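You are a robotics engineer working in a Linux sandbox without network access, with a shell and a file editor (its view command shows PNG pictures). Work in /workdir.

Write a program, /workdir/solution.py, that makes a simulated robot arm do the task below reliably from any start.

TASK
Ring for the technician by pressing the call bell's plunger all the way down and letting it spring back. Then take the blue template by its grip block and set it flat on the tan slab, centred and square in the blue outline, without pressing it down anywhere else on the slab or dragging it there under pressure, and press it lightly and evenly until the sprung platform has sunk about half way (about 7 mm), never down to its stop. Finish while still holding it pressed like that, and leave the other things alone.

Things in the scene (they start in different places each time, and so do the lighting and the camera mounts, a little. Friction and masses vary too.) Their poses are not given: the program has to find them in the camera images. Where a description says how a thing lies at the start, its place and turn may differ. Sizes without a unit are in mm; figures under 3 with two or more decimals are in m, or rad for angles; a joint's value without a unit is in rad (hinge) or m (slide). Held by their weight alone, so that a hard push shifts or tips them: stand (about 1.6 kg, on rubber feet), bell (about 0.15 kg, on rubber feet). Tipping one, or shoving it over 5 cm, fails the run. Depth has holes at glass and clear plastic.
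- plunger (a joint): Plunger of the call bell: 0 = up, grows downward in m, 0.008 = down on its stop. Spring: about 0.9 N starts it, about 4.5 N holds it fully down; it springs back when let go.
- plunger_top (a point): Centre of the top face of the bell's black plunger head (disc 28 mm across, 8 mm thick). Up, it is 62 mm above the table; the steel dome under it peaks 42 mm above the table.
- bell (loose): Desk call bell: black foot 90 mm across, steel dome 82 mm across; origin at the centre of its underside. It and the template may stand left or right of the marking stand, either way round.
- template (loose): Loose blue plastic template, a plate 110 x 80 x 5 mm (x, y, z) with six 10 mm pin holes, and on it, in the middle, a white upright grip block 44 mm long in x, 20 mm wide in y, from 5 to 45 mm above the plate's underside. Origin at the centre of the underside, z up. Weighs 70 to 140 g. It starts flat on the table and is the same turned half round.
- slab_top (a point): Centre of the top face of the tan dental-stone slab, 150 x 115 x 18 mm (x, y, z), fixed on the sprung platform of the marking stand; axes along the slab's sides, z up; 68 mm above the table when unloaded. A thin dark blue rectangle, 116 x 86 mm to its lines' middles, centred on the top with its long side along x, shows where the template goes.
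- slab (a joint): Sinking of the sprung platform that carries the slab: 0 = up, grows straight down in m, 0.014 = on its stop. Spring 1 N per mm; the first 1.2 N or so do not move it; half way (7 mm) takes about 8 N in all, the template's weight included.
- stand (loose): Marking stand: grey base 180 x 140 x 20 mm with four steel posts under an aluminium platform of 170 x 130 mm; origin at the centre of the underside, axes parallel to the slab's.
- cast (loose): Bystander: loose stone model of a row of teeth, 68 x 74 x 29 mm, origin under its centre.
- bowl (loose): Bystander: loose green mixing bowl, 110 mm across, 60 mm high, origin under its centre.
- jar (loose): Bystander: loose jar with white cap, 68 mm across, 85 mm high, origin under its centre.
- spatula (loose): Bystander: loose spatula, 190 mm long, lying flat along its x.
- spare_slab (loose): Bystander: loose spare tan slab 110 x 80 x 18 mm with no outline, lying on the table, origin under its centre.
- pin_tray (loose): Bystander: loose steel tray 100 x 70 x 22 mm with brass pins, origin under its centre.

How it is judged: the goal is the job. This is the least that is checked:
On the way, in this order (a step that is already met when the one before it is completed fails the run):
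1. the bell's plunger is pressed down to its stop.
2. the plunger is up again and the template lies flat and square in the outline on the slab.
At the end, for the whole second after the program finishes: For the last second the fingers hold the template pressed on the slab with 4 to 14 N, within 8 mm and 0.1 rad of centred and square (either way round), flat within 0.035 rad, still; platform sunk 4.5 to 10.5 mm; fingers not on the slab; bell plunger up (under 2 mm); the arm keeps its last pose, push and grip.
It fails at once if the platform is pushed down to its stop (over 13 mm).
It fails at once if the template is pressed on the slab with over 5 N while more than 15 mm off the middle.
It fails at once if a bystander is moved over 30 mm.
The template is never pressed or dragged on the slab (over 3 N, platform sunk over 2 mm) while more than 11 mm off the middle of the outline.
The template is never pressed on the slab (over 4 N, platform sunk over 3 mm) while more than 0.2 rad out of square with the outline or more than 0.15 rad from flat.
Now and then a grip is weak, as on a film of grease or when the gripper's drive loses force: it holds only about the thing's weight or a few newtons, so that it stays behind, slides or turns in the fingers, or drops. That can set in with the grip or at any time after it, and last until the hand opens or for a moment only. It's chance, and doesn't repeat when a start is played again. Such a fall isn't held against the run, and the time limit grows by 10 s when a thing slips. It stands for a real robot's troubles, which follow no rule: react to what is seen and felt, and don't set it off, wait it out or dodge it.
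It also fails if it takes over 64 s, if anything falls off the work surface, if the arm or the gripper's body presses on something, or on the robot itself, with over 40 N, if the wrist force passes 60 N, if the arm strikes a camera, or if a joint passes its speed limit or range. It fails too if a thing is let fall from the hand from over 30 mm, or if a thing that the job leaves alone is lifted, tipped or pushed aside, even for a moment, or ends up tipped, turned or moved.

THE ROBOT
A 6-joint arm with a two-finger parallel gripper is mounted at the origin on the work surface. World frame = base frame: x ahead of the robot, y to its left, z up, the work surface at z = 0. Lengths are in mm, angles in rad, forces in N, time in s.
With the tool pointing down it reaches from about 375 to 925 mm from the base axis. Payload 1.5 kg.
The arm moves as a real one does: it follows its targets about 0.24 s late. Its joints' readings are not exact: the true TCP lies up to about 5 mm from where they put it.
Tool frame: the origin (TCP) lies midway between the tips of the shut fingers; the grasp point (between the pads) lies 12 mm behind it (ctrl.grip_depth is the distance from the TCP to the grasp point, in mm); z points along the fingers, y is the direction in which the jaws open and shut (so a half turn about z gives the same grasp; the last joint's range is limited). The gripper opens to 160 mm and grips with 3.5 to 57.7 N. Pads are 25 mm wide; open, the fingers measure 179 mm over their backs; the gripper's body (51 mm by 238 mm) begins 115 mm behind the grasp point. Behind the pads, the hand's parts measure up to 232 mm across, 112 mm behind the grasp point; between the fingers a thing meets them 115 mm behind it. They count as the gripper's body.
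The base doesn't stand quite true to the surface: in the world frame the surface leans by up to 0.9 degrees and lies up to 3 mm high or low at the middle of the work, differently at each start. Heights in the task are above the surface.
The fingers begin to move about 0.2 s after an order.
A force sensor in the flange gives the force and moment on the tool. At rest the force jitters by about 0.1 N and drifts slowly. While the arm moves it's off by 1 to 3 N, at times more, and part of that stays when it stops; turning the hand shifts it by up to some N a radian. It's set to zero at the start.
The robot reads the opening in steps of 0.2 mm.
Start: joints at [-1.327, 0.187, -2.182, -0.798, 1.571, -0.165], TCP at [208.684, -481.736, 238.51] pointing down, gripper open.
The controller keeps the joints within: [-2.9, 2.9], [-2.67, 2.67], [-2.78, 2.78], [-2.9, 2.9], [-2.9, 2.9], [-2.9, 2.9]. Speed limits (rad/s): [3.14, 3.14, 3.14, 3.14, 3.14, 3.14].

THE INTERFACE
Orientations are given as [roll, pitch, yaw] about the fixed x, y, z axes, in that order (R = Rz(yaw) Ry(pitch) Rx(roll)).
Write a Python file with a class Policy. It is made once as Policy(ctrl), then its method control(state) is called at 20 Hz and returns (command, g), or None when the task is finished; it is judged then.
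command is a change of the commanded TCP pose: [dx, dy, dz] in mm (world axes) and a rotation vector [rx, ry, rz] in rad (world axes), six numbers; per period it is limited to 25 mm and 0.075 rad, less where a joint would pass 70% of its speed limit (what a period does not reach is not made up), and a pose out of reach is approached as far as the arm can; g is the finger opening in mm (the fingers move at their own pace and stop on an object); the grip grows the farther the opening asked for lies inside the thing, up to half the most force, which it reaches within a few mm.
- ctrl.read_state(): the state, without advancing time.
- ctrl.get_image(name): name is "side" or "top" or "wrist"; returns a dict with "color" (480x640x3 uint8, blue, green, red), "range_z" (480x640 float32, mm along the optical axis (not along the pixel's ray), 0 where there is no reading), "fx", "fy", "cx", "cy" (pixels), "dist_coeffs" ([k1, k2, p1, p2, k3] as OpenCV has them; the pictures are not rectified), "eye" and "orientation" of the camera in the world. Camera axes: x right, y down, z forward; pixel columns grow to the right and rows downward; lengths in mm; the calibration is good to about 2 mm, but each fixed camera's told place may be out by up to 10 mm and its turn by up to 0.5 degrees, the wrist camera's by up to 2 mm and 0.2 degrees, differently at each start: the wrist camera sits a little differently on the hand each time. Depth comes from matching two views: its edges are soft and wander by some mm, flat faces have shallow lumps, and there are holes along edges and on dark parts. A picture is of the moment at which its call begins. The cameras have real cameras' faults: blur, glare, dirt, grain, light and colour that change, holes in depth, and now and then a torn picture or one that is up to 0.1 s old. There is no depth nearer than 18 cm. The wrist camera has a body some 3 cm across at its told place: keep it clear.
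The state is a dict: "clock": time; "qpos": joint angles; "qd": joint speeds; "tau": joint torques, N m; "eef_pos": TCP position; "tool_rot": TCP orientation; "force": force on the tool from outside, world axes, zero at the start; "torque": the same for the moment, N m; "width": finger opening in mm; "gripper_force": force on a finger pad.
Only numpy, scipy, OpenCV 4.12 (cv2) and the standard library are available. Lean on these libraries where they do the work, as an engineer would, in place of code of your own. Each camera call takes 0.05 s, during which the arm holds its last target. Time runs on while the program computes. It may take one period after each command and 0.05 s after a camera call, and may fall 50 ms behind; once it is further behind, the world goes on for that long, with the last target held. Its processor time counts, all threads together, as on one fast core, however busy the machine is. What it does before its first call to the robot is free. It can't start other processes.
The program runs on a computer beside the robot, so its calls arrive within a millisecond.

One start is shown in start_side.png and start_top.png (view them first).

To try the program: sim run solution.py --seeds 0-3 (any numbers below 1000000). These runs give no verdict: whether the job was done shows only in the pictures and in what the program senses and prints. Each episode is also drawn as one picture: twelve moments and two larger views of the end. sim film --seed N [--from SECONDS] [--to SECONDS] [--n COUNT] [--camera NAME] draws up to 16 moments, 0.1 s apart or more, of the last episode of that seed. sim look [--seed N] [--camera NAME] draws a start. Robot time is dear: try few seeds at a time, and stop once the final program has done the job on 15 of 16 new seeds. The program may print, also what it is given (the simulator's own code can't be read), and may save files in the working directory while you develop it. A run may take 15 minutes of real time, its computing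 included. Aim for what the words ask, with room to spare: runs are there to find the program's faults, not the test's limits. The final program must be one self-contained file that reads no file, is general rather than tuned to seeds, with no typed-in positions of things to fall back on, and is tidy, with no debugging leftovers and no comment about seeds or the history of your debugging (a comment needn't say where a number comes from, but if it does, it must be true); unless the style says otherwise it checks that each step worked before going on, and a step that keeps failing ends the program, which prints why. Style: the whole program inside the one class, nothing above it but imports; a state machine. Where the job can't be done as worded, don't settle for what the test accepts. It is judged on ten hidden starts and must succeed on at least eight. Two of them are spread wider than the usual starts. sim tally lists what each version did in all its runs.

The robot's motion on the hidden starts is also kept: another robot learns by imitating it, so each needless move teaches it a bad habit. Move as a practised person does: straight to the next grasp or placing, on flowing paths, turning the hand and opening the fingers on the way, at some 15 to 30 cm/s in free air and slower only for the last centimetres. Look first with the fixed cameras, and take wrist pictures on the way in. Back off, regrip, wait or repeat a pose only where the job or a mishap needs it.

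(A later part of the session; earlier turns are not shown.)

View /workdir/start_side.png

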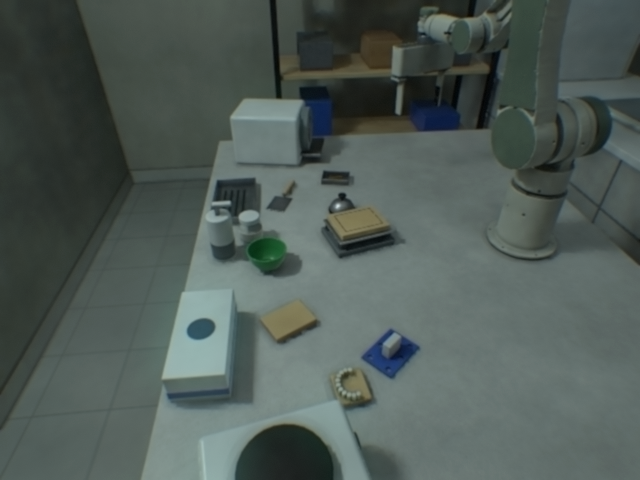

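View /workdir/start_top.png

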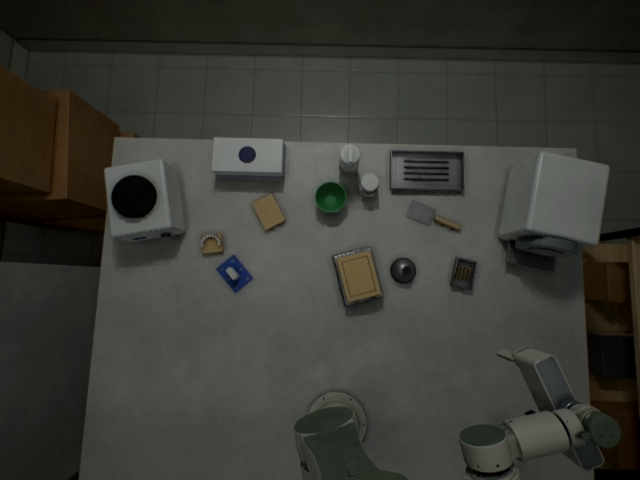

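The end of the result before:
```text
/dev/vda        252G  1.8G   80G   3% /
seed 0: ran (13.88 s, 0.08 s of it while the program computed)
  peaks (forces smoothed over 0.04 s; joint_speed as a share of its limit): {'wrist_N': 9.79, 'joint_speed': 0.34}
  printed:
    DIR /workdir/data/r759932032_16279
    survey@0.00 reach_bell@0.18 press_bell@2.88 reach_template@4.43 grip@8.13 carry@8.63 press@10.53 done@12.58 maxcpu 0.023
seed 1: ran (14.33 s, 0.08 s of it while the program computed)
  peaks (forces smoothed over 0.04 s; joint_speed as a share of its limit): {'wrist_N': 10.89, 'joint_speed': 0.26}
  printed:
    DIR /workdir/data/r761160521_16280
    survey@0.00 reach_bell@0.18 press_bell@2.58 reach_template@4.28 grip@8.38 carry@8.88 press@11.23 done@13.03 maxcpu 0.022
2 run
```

```bash
cd /workdir; cat > an.py <<'E'
import pickle,sys,glob,cv2,numpy as np
np.set_printoptions(precision=3,suppress=True,linewidth=220)
s=sys.argv[1];ph=sys.argv[2].split(',') if len(sys.argv)>2 else []
log,f=pickle.load(open(f'data/seed{s}/log.pkl','rb'))
for st,p,c,h,t,g in log:
    if p in ph or 'all' in ph:print(f"{st['clock']:.2f} {p:8.8}",c[[0,1,2,5]].round(2),(h-c)[:3].round(1),((h-c)[3:]*1000).round(0),st['force'].round(1),st['torque'].round(2),round(st['width'],1),round(st['gripper_force'],1))
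if 'nofit' not in ph:
  for k,v in f.items():
    if k!='table_fits':print(k);print(np.array(v))
E
python3 an.py 0 all; python3 an.py 1 press_bell,press
```

View /workdir/pics/film_9_1.png

```text
0.00 reach_be [ 213.69 -478.47  238.02   -1.16] [-5.5 -1.1 -3.5] [11.  3. -2.] [0. 0. 0.] [-0. -0.  0.] 160.0 0.0
0.23 reach_be [ 217.45 -476.02  237.66   -1.15] [-9.3 -3.6 -3.2] [11.  3. -8.] [-0.1 -0.1 -0.1] [0.   0.01 0.01] 160.0 0.0
0.28 reach_be [ 222.46 -472.76  237.17   -1.15] [-14.3  -6.9  -2.7] [ 11.   3. -16.] [ 0.1 -0.4  0.2] [0.01 0.   0.01] 160.0 0.0
0.33 reach_be [ 228.73 -468.68  236.56   -1.14] [-20.3 -10.8  -2. ] [ 11.   3. -27.] [-1.2 -0.4 -0.4] [-0.05  0.09 -0.  ] 160.0 0.0
0.38 reach_be [ 236.24 -463.78  235.83   -1.12] [-26.1 -15.3  -0.9] [  9.   3. -38.] [-1.1 -0.4 -0.2] [-0.02  0.06 -0.  ] 160.0 0.0
0.43 reach_be [ 245.01 -458.07  234.98   -1.11] [-32.1 -20.1   0.8] [  6.   2. -48.] [-1.1 -0.7  0.1] [-0.04  0.06 -0.  ] 155.4 0.0
0.48 reach_be [ 255.03 -451.54  234.01   -1.09] [-38.4 -24.7   2.2] [  4.   1. -59.] [-0.7 -0.8 -0.3] [-0.04  0.07  0.  ] 147.5 0.0
0.53 reach_be [ 265.05 -445.01  233.03   -1.08] [-43.7 -28.2   3.1] [  3.   1. -68.] [-1.2  0.2 -0.7] [-0.02  0.08  0.  ] 137.9 0.0
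0.58 reach_be [ 275.07 -438.48  232.06   -1.06] [-47.9 -31.    3.7] [  3.   1. -75.] [-2.3 -0.1 -0.9] [-0.02  0.09 -0.  ] 128.0 0.0
0.63 reach_be [ 285.09 -431.95  231.08   -1.05] [-50.9 -33.1   4.3] [  2.   1. -80.] [-1.4  0.1 -0.5] [-0.02  0.07 -0.  ] 118.1 0.0
0.68 reach_be [ 295.11 -425.42  230.11   -1.03] [-52.8 -34.5   4.6] [  2.   1. -84.] [-2.   0.1  0.1] [-0.01  0.07  0.01] 108.0 0.0
0.73 reach_be [ 305.14 -418.89  229.14   -1.02] [-54.2 -35.5   4.8] [  2.   1. -86.] [-1.3 -0.4 -0.5] [-0.01  0.05  0.  ] 97.8 0.0
0.78 reach_be [ 315.16 -412.36  228.16   -1.  ] [-55.1 -36.1   5.1] [  1.   1. -87.] [-2.   0.5 -0.1] [0.02 0.06 0.01] 87.5 0.0
0.83 reach_be [ 325.18 -405.83  227.19   -0.98] [-55.5 -36.6   5.6] [  1.   0. -88.] [-1.8 -0.3  0.6] [0.03 0.04 0.  ] 77.4 0.0
0.88 reach_be [ 335.2  -399.3   226.21   -0.97] [-55.9 -37.1   5.9] [  0.   0. -89.] [-1.7 -0.5 -0.3] [-0.01  0.05 -0.  ] 67.2 0.0
0.93 reach_be [ 345.22 -392.77  225.24   -0.95] [-56.1 -37.2   5.9] [  0.   0. -89.] [-1.3 -0.2 -1.2] [0.01 0.05 0.  ] 57.1 0.0
0.98 reach_be [ 355.24 -386.24  224.27   -0.94] [-56.2 -37.3   5.9] [  0.   0. -89.] [-1.4 -0.2 -0.7] [0.02 0.04 0.01] 47.0 0.0
1.03 reach_be [ 365.26 -379.71  223.29   -0.92] [-56.4 -37.3   5.9] [  0.   0. -89.] [-0.9  0.5  0.7] [ 0.01  0.03 -0.  ] 36.9 0.0
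1.08 reach_be [ 375.28 -373.19  222.32   -0.9 ] [-56.6 -37.1   5.6] [  1.   0. -89.] [-1.4  0.5  0.3] [-0.01  0.05  0.  ] 26.8 0.0
1.13 reach_be [ 385.3  -366.66  221.35   -0.89] [-56.9 -36.6   5.1] [  2.   1. -89.] [-1.   0.9 -0.7] [0.04 0.06 0.01] 16.6 0.0
1.18 reach_be [ 395.32 -360.13  220.37   -0.87] [-57.1 -36.5   5. ] [  2.   1. -89.] [-1.2 -0.1 -0.4] [0.03 0.06 0.  ] 7.0 0.0
1.23 reach_be [ 405.34 -353.6   219.4    -0.86] [-57.1 -36.6   5.1] [  2.   1. -89.] [-1.6 -0.  -0.6] [0.   0.05 0.  ] 2.4 0.0
1.28 reach_be [ 415.37 -347.07  218.42   -0.84] [-57.1 -36.7   5.1] [  2.   1. -89.] [-2.2  0.1  0.1] [-0.    0.06  0.01] 0.7 0.0
1.33 reach_be [ 425.39 -340.54  217.45   -0.82] [-57.2 -36.7   5.1] [  2.   1. -89.] [-2.5  0.3 -0.3] [0.01 0.06 0.01] 0.5 0.0
1.38 reach_be [ 435.41 -334.01  216.48   -0.81] [-57.2 -36.7   5.1] [  2.   1. -89.] [-1.4  1.1 -0.3] [0.03 0.06 0.01] 0.5 0.0
1.43 reach_be [ 445.43 -327.48  215.5    -0.79] [-57.3 -36.7   5.1] [  2.   1. -89.] [-1.7 -0.7 -0.2] [0.01 0.06 0.01] 0.5 0.0
1.48 reach_be [ 462.01 -319.94  211.69   -0.76] [-63.9 -37.7   7.9] [   2.    2. -104.] [-2.   0.2  0.1] [0.01 0.07 0.01] 0.5 0.0
1.58 reach_be [ 471.99 -314.85  210.63   -0.75] [-53.9 -29.8   6.9] [  2.   2. -89.] [-1.2  0.9  0.1] [0.03 0.01 0.01] 0.5 0.0
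1.63 reach_be [ 489.99 -303.29  198.68   -0.72] [-62.9 -35.2  17.9] [   3.    1. -102.] [-1.3  0.6  0.6] [ 0.08 -0.01  0.01] 0.5 0.0
1.73 reach_be [ 502.33 -295.45  189.96   -0.7 ] [-57.5 -32.9  24.3] [  2.   1. -91.] [-1.2  0.7 -0.3] [0.03 0.02 0.01] 0.5 0.0
1.78 reach_be [ 519.4  -284.77  176.01   -0.67] [-65.9 -38.7  36.7] [   2.    1. -103.] [-3.5  1.  -0.4] [0.07 0.05 0.02] 0.5 0.0
1.88 reach_be [ 532.54 -276.47  167.69   -0.65] [-59.2 -37.7  39.9] [ -1.  -2. -95.] [-1.3 -0.6  1.3] [-0.02  0.01  0.02] 0.5 0.0
1.93 reach_be [ 550.61 -265.03  158.8    -0.62] [-68.2 -42.7  43. ] [   1.   -1. -109.] [-1.2  0.9  0.3] [0.09 0.03 0.02] 0.5 0.0
2.03 reach_be [ 558.35 -260.12  153.47   -0.61] [-56.5 -35.9  35.7] [  1.   0. -93.] [-1.4  0.   0.9] [-0.02  0.03  0.02] 0.5 0.0
2.08 reach_be [ 571.05 -251.99  141.28   -0.58] [-59.7 -37.1  40.3] [   3.    2. -102.] [-2.3  0.4 -0.5] [0.08 0.02 0.03] 0.5 0.0
2.18 reach_be [ 575.93 -248.9   134.63   -0.57] [-45.3 -27.9  34.2] [  3.   3. -82.] [-2.8  0.3 -0.1] [0.01 0.01 0.02] 0.5 0.0
2.23 reach_be [ 582.73 -244.53  121.03   -0.55] [-43.2 -26.   42.1] [  4.   4. -87.] [-2.5  1.4 -0.5] [0.1  0.04 0.03] 0.5 0.0
2.33 reach_be [ 584.81 -243.21  114.47   -0.55] [-28.6 -17.9  38. ] [  2.   1. -59.] [-1.6  0.9  0.5] [ 0.01 -0.01  0.02] 0.5 0.0
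2.38 reach_be [ 587.28 -241.65  102.62   -0.55] [-24.8 -14.5  43.3] [  3.   3. -46.] [-2.9  0.5 -1.2] [0.1  0.06 0.03] 0.5 0.0
2.48 reach_be [ 587.78 -241.33   97.44   -0.55] [-14.3  -8.4  36. ] [  2.   1. -23.] [-2.6 -0.7  0.3] [-0.01  0.01  0.02] 0.5 0.0
2.53 reach_be [ 587.99 -240.84   88.87   -0.55] [-11.2  -5.7  37.4] [  3.   3. -15.] [-4.5  0.2 -0.2] [0.07 0.09 0.02] 0.5 0.0
2.63 reach_be [ 587.99 -240.84   85.44   -0.55] [-5.4 -2.3 28.4] [ 2.  3. -5.] [-2.6 -0.3  0.6] [0.   0.02 0.02] 0.5 0.0
2.68 reach_be [ 587.99 -240.84   80.5    -0.55] [-4.1 -0.8 26.8] [ 3.  4. -2.] [-3.4 -0.2 -1.3] [0.02 0.09 0.02] 0.5 0.0
2.78 reach_be [ 587.99 -240.84   78.82   -0.55] [-1.7 -0.  18.8] [ 2.  2. -0.] [-2.3 -0.1 -0.9] [-0.01  0.08  0.02] 0.5 0.0
2.83 press_be [ 587.99 -240.84   76.98   -0.55] [-1.4  0.1 16.3] [ 2.  3. -0.] [-3.1 -0.  -0.4] [0.   0.12 0.02] 0.5 0.0
2.93 press_be [ 587.99 -240.84   75.73   -0.55] [-0.3 -0.2 11.3] [ 1.  1. -0.] [-2.6 -0.1  0. ] [0.   0.08 0.02] 0.5 0.0
2.98 press_be [ 587.99 -240.84   74.48   -0.55] [-0.2 -0.4  9.9] [ 0.  0. -0.] [-3.4 -0.3 -0.2] [0.01 0.13 0.03] 0.5 0.0
3.03 press_be [ 587.99 -240.84   73.23   -0.55] [-0.  -0.4  9.1] [ 0.  0. -0.] [-3.2 -0.5 -0.6] [0.01 0.13 0.02] 0.5 0.0
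3.08 press_be [ 587.99 -240.84   71.98   -0.55] [ 0.4 -0.6  8.9] [-0. -1. -0.] [-2.8 -0.2 -0.2] [0.   0.09 0.02] 0.5 0.0
3.13 press_be [ 587.99 -240.84   70.73   -0.55] [ 0.7 -0.7  8.8] [-1. -2. -0.] [-3.4 -0.4 -0.3] [-0.02  0.11  0.03] 0.5 0.0
3.18 press_be [ 587.99 -240.84   69.48   -0.55] [ 0.7 -0.7  8.6] [-1. -2. -0.] [-3.3 -0.7 -0.2] [-0.01  0.11  0.03] 0.5 0.0
3.23 press_be [ 587.99 -240.84   68.23   -0.55] [ 0.6 -0.5  8.3] [-1. -1. -0.] [-3.3 -0.7 -0.4] [-0.01  0.11  0.02] 0.5 0.0
3.28 press_be [ 587.99 -240.84   66.98   -0.55] [ 0.4 -0.4  8. ] [-1. -1. -0.] [-3.7 -0.3  0.2] [0.01 0.12 0.02] 0.5 0.0
3.33 press_be [ 587.99 -240.84   65.73   -0.55] [ 0.4 -0.3  7.8] [-0. -1. -0.] [-3.5 -0.2 -0.1] [0.01 0.13 0.02] 0.5 0.0
3.38 press_be [ 587.99 -240.84   64.48   -0.55] [ 0.3 -0.3  7.7] [-0. -1. -0.] [-3.6 -0.4 -0.3] [-0.    0.12  0.02] 0.5 0.0
3.43 press_be [ 587.99 -240.84   63.23   -0.55] [ 0.3 -0.2  7.6] [-0. -1. -0.] [-3.7 -0.3 -0. ] [0.   0.14 0.03] 0.5 0.0
3.48 press_be [ 587.99 -240.84   61.98   -0.55] [ 0.2 -0.2  7.5] [-0. -1. -0.] [-3.8  0.1  0.3] [0.01 0.13 0.03] 0.5 0.0
3.53 press_be [ 587.99 -240.84   60.73   -0.55] [ 0.2 -0.1  7.4] [-0. -0. -0.] [-3.4  0.3 -0.2] [0.02 0.13 0.03] 0.5 0.0
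3.58 press_be [ 587.99 -240.84   59.73   -0.55] [ 0.2 -0.1  7.1] [-0. -0. -0.] [-3.5 -0.5  0.1] [0.01 0.12 0.02] 0.5 0.0
3.63 press_be [ 587.99 -240.84   59.13   -0.55] [ 0.2 -0.1  6.4] [-0. -0. -0.] [-3.8 -0.6 -0.8] [-0.    0.11  0.01] 0.5 0.0
3.68 press_be [ 587.99 -240.84   58.77   -0.55] [ 0.1 -0.1  5.5] [-0. -0.  0.] [-3.6  0.1  0.7] [0.05 0.18 0.03] 0.5 0.4
3.73 press_be [ 587.99 -240.84   58.47   -0.55] [ 0.2 -0.1  4.6] [-0. -0.  0.] [-4.   0.2  1. ] [0.12 0.32 0.03] 0.5 0.7
3.78 press_be [ 587.99 -240.84   58.17   -0.55] [ 0.2 -0.1  3.8] [-0. -0.  0.] [-4.2 -0.5  1.7] [0.12 0.31 0.03] 0.5 0.9
3.83 press_be [ 587.99 -240.84   57.87   -0.55] [ 0.2 -0.1  3.2] [-0. -0.  0.] [-4.5 -0.2  2.4] [0.16 0.36 0.03] 0.5 1.1
3.88 press_be [ 587.99 -240.84   57.57   -0.55] [ 0.2 -0.1  2.8] [-0. -0.  0.] [-4.5 -0.   2.5] [0.16 0.4  0.03] 0.5 1.3
3.93 press_be [ 587.99 -240.84   57.27   -0.55] [ 0.2 -0.1  2.5] [-0. -0.  0.] [-5.1  0.4  2.2] [0.2  0.45 0.03] 0.5 1.4
3.98 press_be [ 587.99 -240.84   56.97   -0.55] [ 0.2 -0.1  2.3] [-0. -0.  0.] [-5.   0.4  3.2] [0.23 0.49 0.04] 0.5 1.5
4.03 press_be [ 587.99 -240.84   56.67   -0.55] [ 0.2 -0.1  2.2] [-0. -1.  0.] [-5.4  0.9  3.5] [0.25 0.51 0.05] 0.5 1.6
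4.08 press_be [ 587.99 -240.84   56.37   -0.55] [ 0.2 -0.1  2.2] [-0. -1.  0.] [-5.3  0.6  3.4] [0.26 0.53 0.03] 0.5 1.7
4.13 press_be [ 587.99 -240.84   56.07   -0.55] [ 0.2 -0.1  2.1] [-0. -1.  0.] [-4.9  0.1  3.9] [0.27 0.55 0.03] 0.5 1.8
4.18 press_be [ 587.99 -240.84   55.77   -0.55] [ 0.2 -0.1  2.1] [-0. -1.  0.] [-5.2  0.7  3.5] [0.29 0.56 0.03] 0.5 1.8
4.23 press_be [ 587.99 -240.84   55.47   -0.55] [ 0.2 -0.1  2. ] [-0. -1.  0.] [-4.9  0.6  3.9] [0.29 0.56 0.03] 0.5 1.9
4.28 press_be [ 587.99 -240.84   55.17   -0.55] [ 0.2 -0.1  2. ] [-0. -1.  0.] [-5.   0.7  3.6] [0.28 0.56 0.04] 0.5 2.0
4.33 press_be [ 587.99 -240.84   54.87   -0.55] [ 0.2 -0.1  2. ] [-0. -1.  0.] [-5.3  0.8  4. ] [0.29 0.58 0.04] 0.5 2.1
4.38 press_be [ 587.99 -240.84   54.57   -0.55] [ 0.2 -0.1  2. ] [-0. -1.  0.] [-5.4  0.5  3.9] [0.29 0.58 0.04] 0.5 2.1
4.43 reach_te [ 587.99 -240.84   57.8    -0.55] [ 0.2 -0.1 -1.5] [-0. -1.  0.] [-7.1  1.9  7.4] [0.55 1.01 0.04] 0.5 3.9
4.48 reach_te [ 587.99 -240.84   60.8    -0.55] [ 0.5 -0.2 -4.5] [-1. -1.  0.] [-6.6  1.6  7.1] [0.45 0.9  0.05] 0.5 3.6
4.53 reach_te [ 587.99 -240.84   65.3    -0.55] [ 0.6 -0.3 -9.1] [-1. -2.  0.] [-7.4  1.9  9.3] [0.59 1.08 0.03] 0.5 5.0
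4.58 reach_te [ 587.99 -240.83   71.3    -0.55] [  0.6  -0.3 -15. ] [-1. -2.  0.] [-6.7  1.6  8.1] [0.54 1.01 0.04] 0.5 4.1
4.63 reach_te [ 587.9  -240.48   78.79   -0.55] [  0.6  -0.6 -22.3] [-1. -1. -0.] [-3.3 -0.1  3.3] [0.01 0.08 0.02] 0.5 2.1
4.68 reach_te [ 587.6  -239.29   87.7    -0.55] [  0.9  -1.8 -29.9] [-0. -1. -0.] [-2.6 -1.3  3.2] [-0.05 -0.21  0.01] 0.5 1.8
4.73 reach_te [ 586.91 -236.56   97.81   -0.55] [  1.4  -4.5 -37.3] [-0. -0. -1.] [-1.4 -1.6  1.8] [-0.18 -0.27  0.01] 0.5 1.2
4.78 reach_te [ 585.66 -231.59  108.64   -0.53] [  1.4  -9.6 -44.8] [ -1.   3. -15.] [-4.1 -2.  -0.5] [-0.28  0.19  0.03] 4.8 0.4
4.83 reach_te [ 583.95 -224.8   118.36   -0.52] [  2.1 -15.5 -50.1] [  2.   6. -30.] [-3.8 -1.1 -2. ] [-0.07  0.15  0.01] 13.0 0.0
4.88 reach_te [ 581.84 -216.45  126.7    -0.5 ] [  4.  -22.8 -51.8] [  2.   6. -44.] [-3.4 -0.7 -1.3] [-0.01  0.13  0.02] 22.4 0.0
4.93 reach_te [ 576.85 -196.65  139.18   -0.48] [  9.2 -41.4 -55.7] [  0.   4. -72.] [-2.7 -0.2 -0.8] [-0.06  0.09  0.02] 32.3 0.0
5.03 reach_te [ 574.13 -185.87  143.66   -0.46] [ 11.3 -46.1 -41.2] [ -2.   1. -73.] [-3.  -1.3 -0.3] [-0.05  0.11  0.01] 50.9 0.0
5.08 reach_te [ 571.33 -174.75  147.2    -0.45] [ 13.9 -52.5 -35.8] [ -3.  -2. -79.] [-3.1 -0.4  0.2] [0.01 0.09 0.02] 54.2 0.0
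5.13 reach_te [ 568.47 -163.42  149.92   -0.43] [ 15.1 -58.5 -31.1] [ -4.  -2. -84.] [-3.8 -3.  -1. ] [-0.2   0.07  0.01] 55.4 0.0
5.18 reach_te [ 565.59 -151.97  152.04   -0.42] [ 15.4 -61.6 -26.3] [ -3.  -1. -86.] [-4.2 -3.  -1.1] [-0.12  0.19  0.02] 55.7 0.0
5.23 reach_te [ 562.68 -140.43  153.62   -0.4 ] [ 16.5 -62.8 -20.9] [ -3.  -2. -85.] [-2.9 -1.2  0.2] [0.   0.09 0.02] 55.9 0.0
5.28 reach_te [ 559.77 -128.89  155.08   -0.39] [ 17.  -64.1 -16.4] [ -3.  -3. -85.] [-3.1 -1.4 -0. ] [-0.04  0.13  0.03] 55.9 0.0
5.33 reach_te [ 556.86 -117.34  156.55   -0.37] [ 17.3 -65.  -13.1] [ -3.  -3. -85.] [-3.9 -1.2  0.2] [-0.04  0.14  0.03] 55.9 0.0
5.38 reach_te [ 553.95 -105.79  158.01   -0.36] [ 17.4 -65.3 -10.8] [ -3.  -3. -85.] [-3.7 -0.3  0.4] [-0.    0.12  0.03] 55.9 0.0
5.43 reach_te [551.04 -94.24 159.48  -0.34] [ 17.4 -65.5  -9.4] [ -3.  -2. -84.] [-3.8 -1.1 -0.1] [-0.04  0.12  0.03] 55.9 0.0
5.48 reach_te [548.13 -82.69 160.94  -0.33] [ 16.9 -65.6  -8.8] [ -2.  -1. -84.] [-4.2 -1.5 -0.2] [-0.04  0.14  0.03] 55.9 0.0
5.53 reach_te [545.21 -71.14 162.41  -0.32] [ 16.6 -65.5  -8.6] [ -2.   0. -84.] [-4.  -1.1 -0.2] [-0.02  0.15  0.03] 55.9 0.0
5.58 reach_te [542.3  -59.59 163.87  -0.3 ] [ 16.6 -65.6  -8.2] [ -2.   1. -84.] [-4.7 -1.1  0.2] [-0.03  0.16  0.03] 55.9 0.0
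5.63 reach_te [539.39 -48.04 165.34  -0.29] [ 16.6 -65.7  -7.9] [ -2.   1. -84.] [-5.  -0.6  0. ] [-0.02  0.15  0.03] 55.9 0.0
5.68 reach_te [536.48 -36.49 166.8   -0.27] [ 16.6 -65.7  -7.8] [ -2.   1. -84.] [-3.9 -0.9  0.5] [-0.04  0.16  0.03] 55.9 0.0
5.73 reach_te [533.57 -24.94 168.27  -0.26] [ 16.6 -65.7  -7.7] [ -2.   1. -84.] [-3.8 -1.6  1.2] [-0.03  0.16  0.04] 55.9 0.0
5.78 reach_te [530.66 -13.4  169.73  -0.24] [ 16.6 -65.8  -7.6] [ -2.   1. -84.] [-4.1 -2.2  0.4] [-0.04  0.15  0.03] 55.9 0.0
5.83 reach_te [527.75  -1.85 171.2   -0.23] [ 16.6 -65.8  -7.5] [ -2.   0. -84.] [-4.  -1.6 -0.6] [-0.02  0.15  0.02] 55.9 0.0
5.88 reach_te [524.84   9.7  172.66  -0.21] [ 16.6 -65.8  -7.5] [ -2.   0. -84.] [-4.5 -2.2  0.7] [-0.05  0.15  0.03] 55.9 0.0
5.93 reach_te [519.02  32.8  175.59  -0.18] [ 19.6 -77.4  -8.9] [ -2.   0. -98.] [-3.7 -0.7  0.3] [-0.04  0.16  0.03] 55.9 0.0
6.03 reach_te [516.1   44.35 177.06  -0.17] [ 16.7 -65.9  -7.3] [ -2.  -0. -84.] [-4.4 -0.9 -0. ] [-0.01  0.17  0.03] 55.9 0.0
6.08 reach_te [510.28  67.45 179.99  -0.14] [ 20.  -78.4  -8.7] [ -1.  -1. -99.] [-5.   0.4 -0.7] [0.07 0.19 0.04] 55.9 0.0
6.18 reach_te [507.37  79.   181.45  -0.13] [ 17.9 -68.5  -7.2] [ -2.  -2. -87.] [-5.2 -1.3  0.5] [-0.    0.17  0.04] 55.9 0.0
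6.23 reach_te [501.55 102.09 184.38  -0.1 ] [ 21.  -80.2  -8.6] [  -1.   -3. -102.] [-6.  -0.5  0.3] [0.08 0.2  0.04] 55.9 0.0
6.33 reach_te [498.64 113.64 185.85  -0.08] [ 18.  -69.1  -7.3] [ -1.  -2. -88.] [-5.6 -1.4  0.2] [0.03 0.19 0.03] 55.9 0.0
6.38 reach_te [492.82 136.74 188.78  -0.05] [ 21.  -80.8  -8.7] [  -1.   -3. -102.] [-5.7 -0.8  0.2] [0.06 0.2  0.05] 55.9 0.0
6.48 reach_te [489.91 148.29 190.24  -0.04] [ 18.1 -69.3  -7.3] [ -1.  -2. -88.] [-6.1 -1.2 -0.3] [0.03 0.21 0.04] 55.9 0.0
6.53 reach_te [487.   159.84 191.71  -0.02] [ 18.2 -69.5  -7.2] [ -1.  -3. -88.] [-6.3 -1.6  0.3] [0.03 0.21 0.05] 55.9 0.0
6.58 reach_te [484.08 171.39 193.18  -0.01] [ 18.4 -70.9  -7.3] [ -2.  -3. -90.] [-5.3 -4.4 -0.3] [-0.25  0.15  0.04] 55.9 0.0
6.63 reach_te [481.17 182.94 194.64   0.01] [ 17.9 -69.5  -7.4] [ -1.  -2. -88.] [-5.5 -1.3 -0.1] [-0.01  0.17  0.04] 55.9 0.0
6.68 reach_te [478.26 194.49 196.11   0.02] [ 17.1 -68.7  -7.6] [ -2.  -1. -87.] [-4.3 -2.4  0.1] [-0.06  0.19  0.04] 55.9 0.0
6.73 reach_te [475.35 206.05 197.44   0.03] [ 16.6 -68.   -7.7] [ -2.  -0. -86.] [-5.7 -2.9 -0.1] [-0.09  0.21  0.04] 55.9 0.0
6.78 reach_te [469.77 229.9  197.1    0.06] [ 19.1 -79.7  -5.8] [  0.   0. -94.] [-6.2 -2.5 -0.2] [-0.06  0.21  0.04] 55.9 0.0
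6.88 reach_te [465.99 245.23 196.14   0.08] [ 17.  -71.5  -1.8] [  1.   0. -82.] [-5.  -1.9  0.8] [-0.04  0.18  0.04] 55.9 0.0
< truncated lines 120-192 >
...02  0.57  0.03] 19.8 28.8
11.63 press    [491.95  92.76  77.24  -0.4 ] [0.6 0.1 1.8] [ 0. -2.  0.] [-5.8 -0.6  5.6] [-0.01  0.58  0.02] 19.8 28.8
11.68 press    [491.95  92.76  77.27  -0.4 ] [0.6 0.1 1.4] [ 0. -2.  0.] [-5.3 -0.3  5.7] [-0.    0.57  0.02] 19.8 28.8
11.73 press    [491.95  92.76  77.22  -0.4 ] [0.6 0.1 1.2] [ 0. -2.  0.] [-5.2 -0.4  5.5] [-0.02  0.6   0.03] 19.8 28.8
11.78 press    [491.95  92.76  77.2   -0.4 ] [0.6 0.1 1. ] [ 0. -2.  0.] [-5.1 -0.5  5.8] [-0.01  0.63  0.02] 19.8 28.8
11.83 press    [491.95  92.76  77.19  -0.4 ] [0.6 0.1 0.9] [ 0. -2.  0.] [-5.7 -0.4  5.7] [-0.01  0.65  0.03] 19.8 28.8
11.88 press    [491.95  92.76  77.17  -0.4 ] [0.6 0.1 0.9] [ 0. -2.  0.] [-5.9 -0.5  5.9] [-0.02  0.68  0.03] 19.8 28.8
11.93 press    [491.95  92.76  77.15  -0.4 ] [0.6 0.1 0.8] [ 0. -2.  0.] [-5.5 -0.5  6. ] [-0.01  0.68  0.02] 19.8 28.8
11.98 press    [491.95  92.76  77.14  -0.4 ] [0.6 0.1 0.8] [ 0. -2.  0.] [-5.4 -0.4  6.2] [-0.02  0.69  0.03] 19.8 28.8
12.03 press    [491.95  92.76  77.13  -0.4 ] [0.7 0.1 0.8] [ 0. -2.  0.] [-5.4 -0.7  5.9] [-0.02  0.66  0.03] 19.8 28.8
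12.08 press    [491.95  92.76  77.12  -0.4 ] [0.7 0.1 0.8] [ 0. -2.  0.] [-5.6 -0.6  6.2] [-0.02  0.66  0.02] 19.8 28.8
12.13 press    [491.95  92.76  77.1   -0.4 ] [0.7 0.1 0.8] [ 0. -2.  0.] [-5.6 -0.5  5.7] [-0.03  0.65  0.04] 19.8 28.8
12.18 press    [491.95  92.76  77.09  -0.4 ] [0.7 0.1 0.8] [ 0. -2.  0.] [-5.5 -0.3  6.1] [-0.02  0.66  0.03] 19.8 28.8
12.23 press    [491.95  92.76  77.08  -0.4 ] [0.7 0.1 0.8] [ 0. -2.  0.] [-5.4 -0.2  6. ] [-0.02  0.66  0.04] 19.8 28.8
12.28 press    [491.95  92.76  77.06  -0.4 ] [0.7 0.1 0.8] [ 0. -2.  0.] [-5.4 -0.6  5.9] [-0.01  0.67  0.03] 19.8 28.8
12.33 press    [491.95  92.76  77.04  -0.4 ] [0.7 0.1 0.8] [ 0. -2.  0.] [-5.2 -0.2  6.3] [-0.01  0.68  0.02] 19.8 28.8
12.38 press    [491.95  92.76  77.05  -0.4 ] [0.7 0.1 0.8] [ 0. -2.  0.] [-5.6 -0.   6.2] [-0.02  0.67  0.03] 19.8 28.8
12.43 press    [491.95  92.76  77.05  -0.4 ] [0.7 0.1 0.8] [ 0. -2.  0.] [-5.8 -0.2  6.1] [-0.02  0.68  0.03] 19.8 28.8
12.48 press    [491.95  92.76  77.06  -0.4 ] [0.7 0.1 0.7] [ 0. -2.  0.] [-5.4 -0.4  6.3] [-0.02  0.69  0.04] 19.8 28.8
12.53 done     [491.95  92.76  77.06  -0.4 ] [0.7 0.1 0.7] [ 0. -2.  0.] [-5.5 -0.2  6.3] [-0.02  0.68  0.03] 19.8 28.8
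plunger_fits
[[ 587.784 -241.458   66.375]
 [ 587.32  -241.306   66.395]
 [ 588.292 -241.759   66.229]
 [ 588.056 -241.244   66.301]
 [ 587.912 -240.845   66.162]
 [ 587.569 -241.157   66.178]
 [ 588.067 -240.442   66.275]
 [ 587.989 -240.4     66.226]]
template_fits
[[452.603 300.057   8.317   0.012   0.002   0.148]
 [452.076 300.549   8.175   0.008  -0.002   0.148]
 [451.825 300.784   8.228   0.006  -0.003   0.15 ]
 [451.655 301.049   8.265   0.006   0.001   0.152]
 [452.068 301.227   8.037   0.008  -0.002   0.152]
 [451.759 301.179   7.846   0.01    0.001   0.149]
 [451.838 301.387   7.598   0.009   0.      0.147]
 [451.963 301.512   7.489   0.009   0.      0.148]
 [451.569 301.439   7.382   0.009   0.001   0.149]]
slab_fits
[[492.063  91.613  75.007   0.007  -0.     -0.397]
 [491.982  91.38   75.017   0.007  -0.     -0.397]
 [491.562  91.684  74.996   0.008  -0.     -0.397]
 [490.46   91.536  74.638   0.008   0.     -0.401]
 [490.76   91.769  74.714   0.008   0.     -0.401]
 [491.064  91.802  74.689   0.008   0.     -0.398]
 [491.137  91.801  74.685   0.008   0.     -0.401]
 [491.401  92.137  74.668   0.008   0.     -0.399]
 [491.732  92.001  74.659   0.008   0.     -0.401]
 [491.533  91.982  74.643   0.008   0.     -0.396]]
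held_fits
[[ -0.244  -0.869  -9.931   0.      0.002   0.002]
 [ -0.499  -1.122  -9.996  -0.      0.      0.002]
 [ -0.112  -0.816 -10.002  -0.     -0.      0.002]
 [  0.004  -1.089  -9.943   0.      0.001   0.004]
 [ -0.274  -0.898  -9.902   0.001   0.002   0.   ]
 [ -0.137  -0.92   -9.957   0.001  -0.      0.002]
 [ -0.183  -0.899 -10.018   0.001  -0.002   0.001]
 [ -0.375  -0.95   -9.939   0.001   0.001   0.   ]
 [ -0.28   -1.03   -9.972   0.001  -0.      0.003]
 [ -0.137  -1.021  -9.935   0.      0.001   0.005]
 [ -0.313  -1.004  -9.913  -0.001   0.001   0.003]
 [ -0.166  -0.972  -9.981   0.     -0.      0.002]
 [ -0.153  -1.022  -9.932   0.001   0.001   0.004]]
plunger
[ 587.989 -240.845   66.226]
slab
[491.401  91.982  74.668   0.008   0.     -0.399]
held
[-0.166 -1.004 -9.932  0.     0.     0.003]
template
[451.838 301.387   7.598   0.008   0.      0.149]
plunger_back
True
2.53 press_be [ 575.67 -375.87   77.78   -0.04] [-1.9  0.6 15.4] [ 3.  3. -2.] [ 1.3  4.6 -0.4] [ 0.05 -0.02  0.07] 0.5 0.0
2.63 press_be [ 575.67 -375.87   76.53   -0.04] [-0.9  0.1 10.7] [ 2.  1. -1.] [1.5 4.  0.2] [ 0.04 -0.03  0.07] 0.5 0.0
2.68 press_be [ 575.67 -375.87   75.28   -0.04] [-0.8  0.1  9.4] [ 1.  1. -1.] [ 1.6  3.8 -0.2] [0.05 0.01 0.07] 0.5 0.0
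2.73 press_be [ 575.67 -375.87   74.03   -0.04] [-0.6 -0.   8.6] [ 1.  1. -1.] [ 0.7  4.3 -0.6] [0.07 0.02 0.07] 0.5 0.0
2.78 press_be [ 575.67 -375.87   72.78   -0.04] [-0.2 -0.3  8.5] [ 0.  0. -1.] [1.4 4.5 0.4] [ 0.05 -0.01  0.07] 0.5 0.0
2.83 press_be [ 575.67 -375.87   71.53   -0.04] [ 0.1 -0.4  8.4] [-0. -1. -1.] [ 1.4  4.5 -0.1] [ 0.05 -0.01  0.07] 0.5 0.0
2.88 press_be [ 575.67 -375.87   70.28   -0.04] [ 0.2 -0.5  8.3] [-1. -1. -0.] [0.8 4.3 0.2] [ 0.06 -0.    0.07] 0.5 0.0
2.93 press_be [ 575.67 -375.87   69.03   -0.04] [ 0.3 -0.5  8.1] [-1. -1. -0.] [0.8 4.  0.3] [0.06 0.   0.06] 0.5 0.0
2.98 press_be [ 575.67 -375.87   67.78   -0.04] [ 0.4 -0.5  8.1] [-1. -1. -0.] [ 0.9  4.2 -0. ] [ 0.06 -0.    0.07] 0.5 0.0
3.03 press_be [ 575.67 -375.87   66.53   -0.04] [ 0.4 -0.5  8. ] [-1. -1. -0.] [1.9 4.5 0.3] [ 0.06 -0.01  0.07] 0.5 0.0
3.08 press_be [ 575.67 -375.87   65.28   -0.04] [ 0.5 -0.5  7.9] [-1. -1. -0.] [1.5 3.9 0. ] [ 0.05 -0.    0.07] 0.5 0.0
3.13 press_be [ 575.67 -375.87   64.03   -0.04] [ 0.5 -0.5  7.8] [-1. -1. -0.] [1.  4.2 0.6] [ 0.05 -0.    0.07] 0.5 0.0
3.18 press_be [ 575.67 -375.87   62.78   -0.04] [ 0.5 -0.5  7.8] [-1. -1. -0.] [1.5 4.4 0.1] [ 0.06 -0.    0.08] 0.5 0.0
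3.23 press_be [ 575.67 -375.87   61.53   -0.04] [ 0.4 -0.4  7.7] [-1. -1. -0.] [ 1.9  4.1 -0.3] [ 0.05 -0.    0.07] 0.5 0.0
3.28 press_be [ 575.67 -375.87   60.53   -0.04] [ 0.3 -0.3  7.3] [-1. -1. -0.] [ 1.6  4.3 -0.1] [ 0.05 -0.    0.07] 0.5 0.0
3.33 press_be [ 575.67 -375.87   59.93   -0.04] [ 0.2 -0.2  6.5] [-0. -0. -0.] [ 1.   4.1 -0.3] [ 0.06 -0.    0.07] 0.5 0.0
3.38 press_be [ 575.67 -375.87   59.57   -0.04] [ 0.2 -0.2  5.5] [-0. -0. -0.] [ 1.3  3.9 -0.2] [0.05 0.   0.07] 0.5 0.0
3.43 press_be [ 575.67 -375.87   59.27   -0.04] [ 0.2 -0.2  4.6] [-0. -0. -0.] [0.7 4.6 1.3] [0.16 0.14 0.07] 0.5 0.6
3.48 press_be [ 575.67 -375.87   58.97   -0.04] [ 0.2 -0.2  3.9] [-0. -0. -0.] [1.1 4.9 1.7] [0.19 0.19 0.07] 0.5 0.8
3.53 press_be [ 575.67 -375.87   58.67   -0.04] [ 0.2 -0.2  3.2] [-0. -0. -0.] [0.6 5.  1.8] [0.19 0.21 0.07] 0.5 1.0
3.58 press_be [ 575.67 -375.87   58.37   -0.04] [ 0.2 -0.2  2.8] [-0. -0. -0.] [0.4 5.  1.7] [0.23 0.27 0.08] 0.5 1.2
3.63 press_be [ 575.67 -375.87   58.07   -0.04] [ 0.2 -0.2  2.6] [-1. -0. -0.] [0.8 5.  2.3] [0.24 0.3  0.07] 0.5 1.3
3.68 press_be [ 575.67 -375.87   57.77   -0.04] [ 0.2 -0.2  2.4] [-1. -0. -0.] [0.5 5.1 2.5] [0.29 0.34 0.07] 0.5 1.4
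3.73 press_be [ 575.67 -375.87   57.47   -0.04] [ 0.2 -0.2  2.3] [-1. -0. -0.] [0.  5.1 2.7] [0.3  0.36 0.06] 0.5 1.5
3.78 press_be [ 575.67 -375.87   57.17   -0.04] [ 0.2 -0.2  2.2] [-1. -0. -0.] [-0.   5.4  2.7] [0.3  0.39 0.08] 0.5 1.6
3.83 press_be [ 575.67 -375.87   56.87   -0.04] [ 0.2 -0.2  2.2] [-1. -0. -0.] [-0.1  5.5  2.7] [0.32 0.4  0.06] 0.5 1.7
3.88 press_be [ 575.67 -375.87   56.57   -0.04] [ 0.1 -0.2  2.1] [-1. -0.  0.] [0.2 5.4 3.3] [0.31 0.41 0.07] 0.5 1.7
3.93 press_be [ 575.67 -375.87   56.27   -0.04] [ 0.1 -0.2  2.1] [-1. -0.  0.] [-0.4  5.5  3.6] [0.32 0.42 0.07] 0.5 1.8
3.98 press_be [ 575.67 -375.87   55.97   -0.04] [ 0.1 -0.2  2.1] [-1. -0.  0.] [-0.2  5.7  3.8] [0.33 0.43 0.06] 0.5 1.9
4.03 press_be [ 575.67 -375.87   55.67   -0.04] [ 0.1 -0.2  2. ] [-1. -0.  0.] [-0.4  5.1  3.8] [0.34 0.43 0.07] 0.5 2.0
4.08 press_be [ 575.67 -375.87   55.37   -0.04] [ 0.1 -0.2  2. ] [-1. -0.  0.] [-0.4  5.4  4. ] [0.33 0.45 0.07] 0.5 2.0
4.13 press_be [ 575.67 -375.87   55.07   -0.04] [ 0.1 -0.2  2. ] [-1. -0.  0.] [-0.2  5.3  3.8] [0.35 0.45 0.07] 0.5 2.1
4.18 press_be [ 575.67 -375.87   54.77   -0.04] [ 0.1 -0.2  2. ] [-1. -0.  0.] [-0.6  5.6  5.1] [0.43 0.55 0.07] 0.5 2.8
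4.23 press_be [ 575.67 -375.87   54.47   -0.04] [ 0.2 -0.3  2.3] [-1. -1.  0.] [-1.5  5.9  6.9] [0.57 0.76 0.06] 0.5 3.4
11.23 press    [638.57  29.94  93.1    0.35] [-1.1  5.8 18.4] [-0. -2. 18.] [ 1.1  5.3 -0.6] [ 0.05 -0.07  0.08] 19.8 28.8
11.28 press    [638.57  29.94  91.85   0.35] [-1.2  3.9 15.4] [-0. -0. 12.] [ 1.2  4.8 -1.5] [ 0.01 -0.02  0.09] 19.8 28.8
11.33 press    [638.57  29.94  90.6    0.35] [-1.3  2.7 13.1] [0. 1. 8.] [ 0.5  5.7 -1.6] [0.04 0.02 0.09] 19.8 28.8
11.38 press    [638.57  29.94  89.35   0.35] [-0.6  2.1 11.5] [0. 1. 6.] [ 1.6  5.5 -0.9] [ 0.07 -0.05  0.1 ] 19.8 28.8
11.43 press    [638.57  29.94  88.1    0.35] [-0.3  1.5 10.2] [0. 0. 4.] [ 0.4  5.  -1.7] [ 0.05 -0.02  0.08] 19.8 28.8
11.48 press    [638.57  29.94  86.85   0.35] [-0.2  1.1  9. ] [0. 0. 3.] [ 1.1  5.1 -1.6] [ 0.06 -0.01  0.08] 19.8 28.8
11.53 press    [638.57  29.94  85.6    0.35] [0.1 0.9 8.4] [0. 0. 2.] [ 1.1  4.8 -1.5] [ 0.06 -0.02  0.08] 19.8 28.8
11.58 press    [638.57  29.94  84.35   0.35] [0.5 0.7 8.3] [ 0. -1.  1.] [ 1.5  5.5 -1.3] [ 0.07 -0.04  0.09] 19.8 28.8
11.63 press    [638.57  29.94  83.1    0.35] [0.7 0.5 8.2] [ 0. -1.  1.] [ 0.7  5.3 -1.1] [ 0.05 -0.02  0.08] 19.8 28.8
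11.68 press    [638.57  29.94  81.85   0.35] [0.6 0.4 8. ] [ 0. -1.  1.] [ 0.8  4.7 -1.6] [ 0.06 -0.02  0.08] 19.8 28.8
11.73 press    [638.57  29.94  80.6    0.35] [0.4 0.4 7.8] [ 0. -1.  1.] [ 1.   5.2 -1.8] [ 0.07 -0.01  0.08] 19.8 28.8
11.78 press    [638.57  29.94  79.35   0.35] [0.3 0.3 7.6] [ 0. -1.  0.] [ 1.   5.1 -1.8] [ 0.06 -0.01  0.08] 19.8 28.8
11.83 press    [638.57  29.94  78.15   0.35] [0.3 0.2 7.5] [ 0. -1.  0.] [ 0.7  5.  -0.9] [ 0.06 -0.01  0.08] 19.8 28.8
11.88 press    [638.57  29.94  77.31   0.35] [0.3 0.2 7. ] [ 0. -1.  0.] [ 0.9  5.4 -1.3] [ 0.06 -0.01  0.09] 19.8 28.8
11.93 press    [638.57  29.94  76.73   0.35] [0.2 0.1 6.3] [ 0. -1.  0.] [ 1.2  5.  -1. ] [ 0.06 -0.02  0.07] 19.8 28.8
11.98 press    [638.57  29.94  76.32   0.35] [0.2 0.1 5.4] [ 0. -0.  0.] [ 1.3  4.8 -1.4] [ 0.06 -0.02  0.09] 19.8 28.8
12.03 press    [638.57  29.94  76.01   0.35] [0.4 0.1 4.7] [ 0. -1.  0.] [0.9 4.9 1.2] [0.13 0.26 0.09] 19.8 28.8
12.08 press    [638.57  29.94  75.76   0.35] [0.6 0.1 4.1] [ 0. -2.  0.] [0.6 5.  1.8] [0.14 0.33 0.1 ] 19.8 28.8
12.13 press    [638.57  29.94  75.53   0.35] [0.6 0.1 3.5] [ 0. -2.  0.] [-0.2  5.2  2.5] [0.16 0.41 0.1 ] 19.8 28.8
12.18 press    [638.57  29.94  75.36   0.35] [0.7 0.1 3. ] [ 0. -2.  0.] [-0.1  5.2  3.1] [0.18 0.47 0.11] 19.8 28.8
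12.23 press    [638.57  29.94  75.26   0.35] [0.7 0.1 2.6] [ 0. -2.  0.] [-0.5  5.6  3.9] [0.2  0.5  0.11] 19.8 28.8
12.28 press    [638.57  29.94  75.19   0.35] [0.7 0.1 2.2] [ 0. -2.  0.] [-0.3  5.4  4.3] [0.22 0.55 0.11] 19.8 28.9
12.33 press    [638.57  29.94  75.14   0.35] [0.7 0.1 1.9] [ 0. -2.  0.] [-0.3  5.   4.8] [0.23 0.56 0.11] 19.8 28.9
12.38 press    [638.57  29.94  75.1    0.35] [0.7 0.1 1.6] [ 0. -2.  0.] [-0.4  5.1  4.8] [0.24 0.56 0.11] 19.8 28.9
12.43 press    [638.57  29.94  75.08   0.35] [0.7 0.1 1.4] [ 0. -2.  0.] [-0.5  5.   5.4] [0.25 0.54 0.11] 19.8 28.9
12.48 press    [638.57  29.94  75.07   0.35] [0.7 0.1 1.2] [ 0. -2.  0.] [-0.5  5.3  5.8] [0.26 0.52 0.11] 19.8 28.9
12.53 press    [638.57  29.94  75.08   0.35] [0.7 0.1 1. ] [ 0. -2.  0.] [-0.3  5.4  5.6] [0.27 0.49 0.12] 19.8 28.9
12.58 press    [638.57  29.94  75.08   0.35] [0.7 0.1 0.9] [ 0. -2.  0.] [-0.1  5.7  5.6] [0.27 0.49 0.12] 19.8 28.9
12.63 press    [638.57  29.94  75.13   0.35] [0.7 0.1 0.8] [ 0. -2.  0.] [-0.4  5.6  6.5] [0.27 0.5  0.12] 19.8 28.9
12.68 press    [638.57  29.94  75.16   0.35] [0.7 0.1 0.7] [ 0. -2.  0.] [-0.2  5.5  6.1] [0.28 0.52 0.12] 19.8 28.9
12.73 press    [638.57  29.94  75.22   0.35] [0.7 0.1 0.6] [ 0. -2.  0.] [-0.4  5.5  6.3] [0.27 0.52 0.12] 19.8 28.9
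12.78 press    [638.57  29.94  75.27   0.35] [0.7 0.1 0.6] [ 0. -2.  0.] [-0.5  5.8  6.2] [0.27 0.53 0.11] 19.8 28.9
12.83 press    [638.57  29.94  75.3    0.35] [0.7 0.1 0.5] [ 0. -2.  0.] [-0.5  5.5  6.1] [0.28 0.54 0.13] 19.8 28.9
12.88 press    [638.57  29.94  75.32   0.35] [0.7 0.1 0.5] [ 0. -2.  0.] [-0.2  5.5  6.3] [0.26 0.52 0.11] 19.8 28.9
12.93 press    [638.57  29.94  75.34   0.35] [0.7 0.1 0.5] [ 0. -2.  0.] [-0.6  5.8  6.1] [0.28 0.53 0.12] 19.8 28.9
plunger_fits
[[ 574.411 -376.533   66.587]
 [ 574.995 -377.444   66.634]
 [ 575.36  -377.263   66.869]
 [ 575.448 -376.618   67.031]
 [ 575.249 -376.29    67.01 ]
 [ 575.676 -375.869   67.04 ]
 [ 576.14  -375.803   67.149]
 [ 575.674 -375.688   66.956]]
template_fits
[[575.045 272.775   3.827  -0.008   0.011   1.686]
 [575.029 272.778   4.108  -0.004   0.01    1.685]
 [575.008 272.967   4.25   -0.006   0.012   1.685]
 [574.944 273.25    4.404  -0.005   0.009   1.685]
 [574.982 273.449   4.208  -0.003   0.009   1.685]
 [575.026 273.728   3.947  -0.005   0.011   1.684]
 [574.944 273.947   3.79   -0.005   0.01    1.684]
 [574.753 274.105   3.55   -0.005   0.013   1.682]
 [574.677 274.144   3.438  -0.005   0.01    1.683]]
slab_fits
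[[639.15   29.055  71.52   -0.004   0.014   0.35 ]
 [639.15   29.055  71.59   -0.004   0.014   0.35 ]
 [638.932  28.975  71.932  -0.004   0.014   0.35 ]
 [638.215  30.23   72.562  -0.005   0.011   0.352]
 [638.024  30.335  72.47   -0.005   0.011   0.349]
 [638.175  30.519  72.376  -0.005   0.011   0.346]
 [638.044  30.7    72.245  -0.005   0.011   0.35 ]
 [638.107  30.839  72.148  -0.005   0.011   0.351]
 [638.392  31.108  71.983  -0.005   0.012   0.35 ]
 [638.507  31.191  71.937  -0.005   0.012   0.346]]
held_fits
[[  0.214   1.187 -10.345  -0.003  -0.001   0.001]
 [  0.507   0.963 -10.261  -0.002   0.      0.002]
 [  0.14    1.211 -10.255  -0.002   0.002   0.002]
 [  0.445   0.914 -10.303  -0.001   0.001   0.002]
 [  0.005   0.982 -10.335  -0.001  -0.001   0.002]
 [  0.288   1.035 -10.291  -0.002  -0.      0.001]
 [  0.285   1.1   -10.335  -0.002  -0.001  -0.   ]
 [ -0.004   1.056 -10.252  -0.003   0.001   0.002]
 [  0.118   0.912 -10.162  -0.002   0.003   0.001]
 [  0.193   0.923 -10.304  -0.002   0.     -0.001]
 [ -0.118   1.037 -10.216  -0.001   0.002   0.003]
 [  0.002   1.092 -10.27   -0.001   0.      0.002]
 [  0.247   0.784 -10.209  -0.002   0.002   0.004]
 [  0.194   0.775 -10.206  -0.003   0.002   0.003]
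 [ -0.154   0.987 -10.203  -0.002   0.003   0.003]
 [  0.064   1.015 -10.249  -0.003   0.002   0.004]]
plunger
[ 575.674 -375.869   67.031]
slab
[638.175  30.839  72.148  -0.005   0.011   0.35 ]
held
[  0.064   0.987 -10.206   0.      0.      0.003]
template
[574.944 273.947   3.79   -0.004   0.013   1.684]
plunger_back
True
```

```text
The path /workdir/pics/film_9_1.png does not exist. Please provide a valid path.
```

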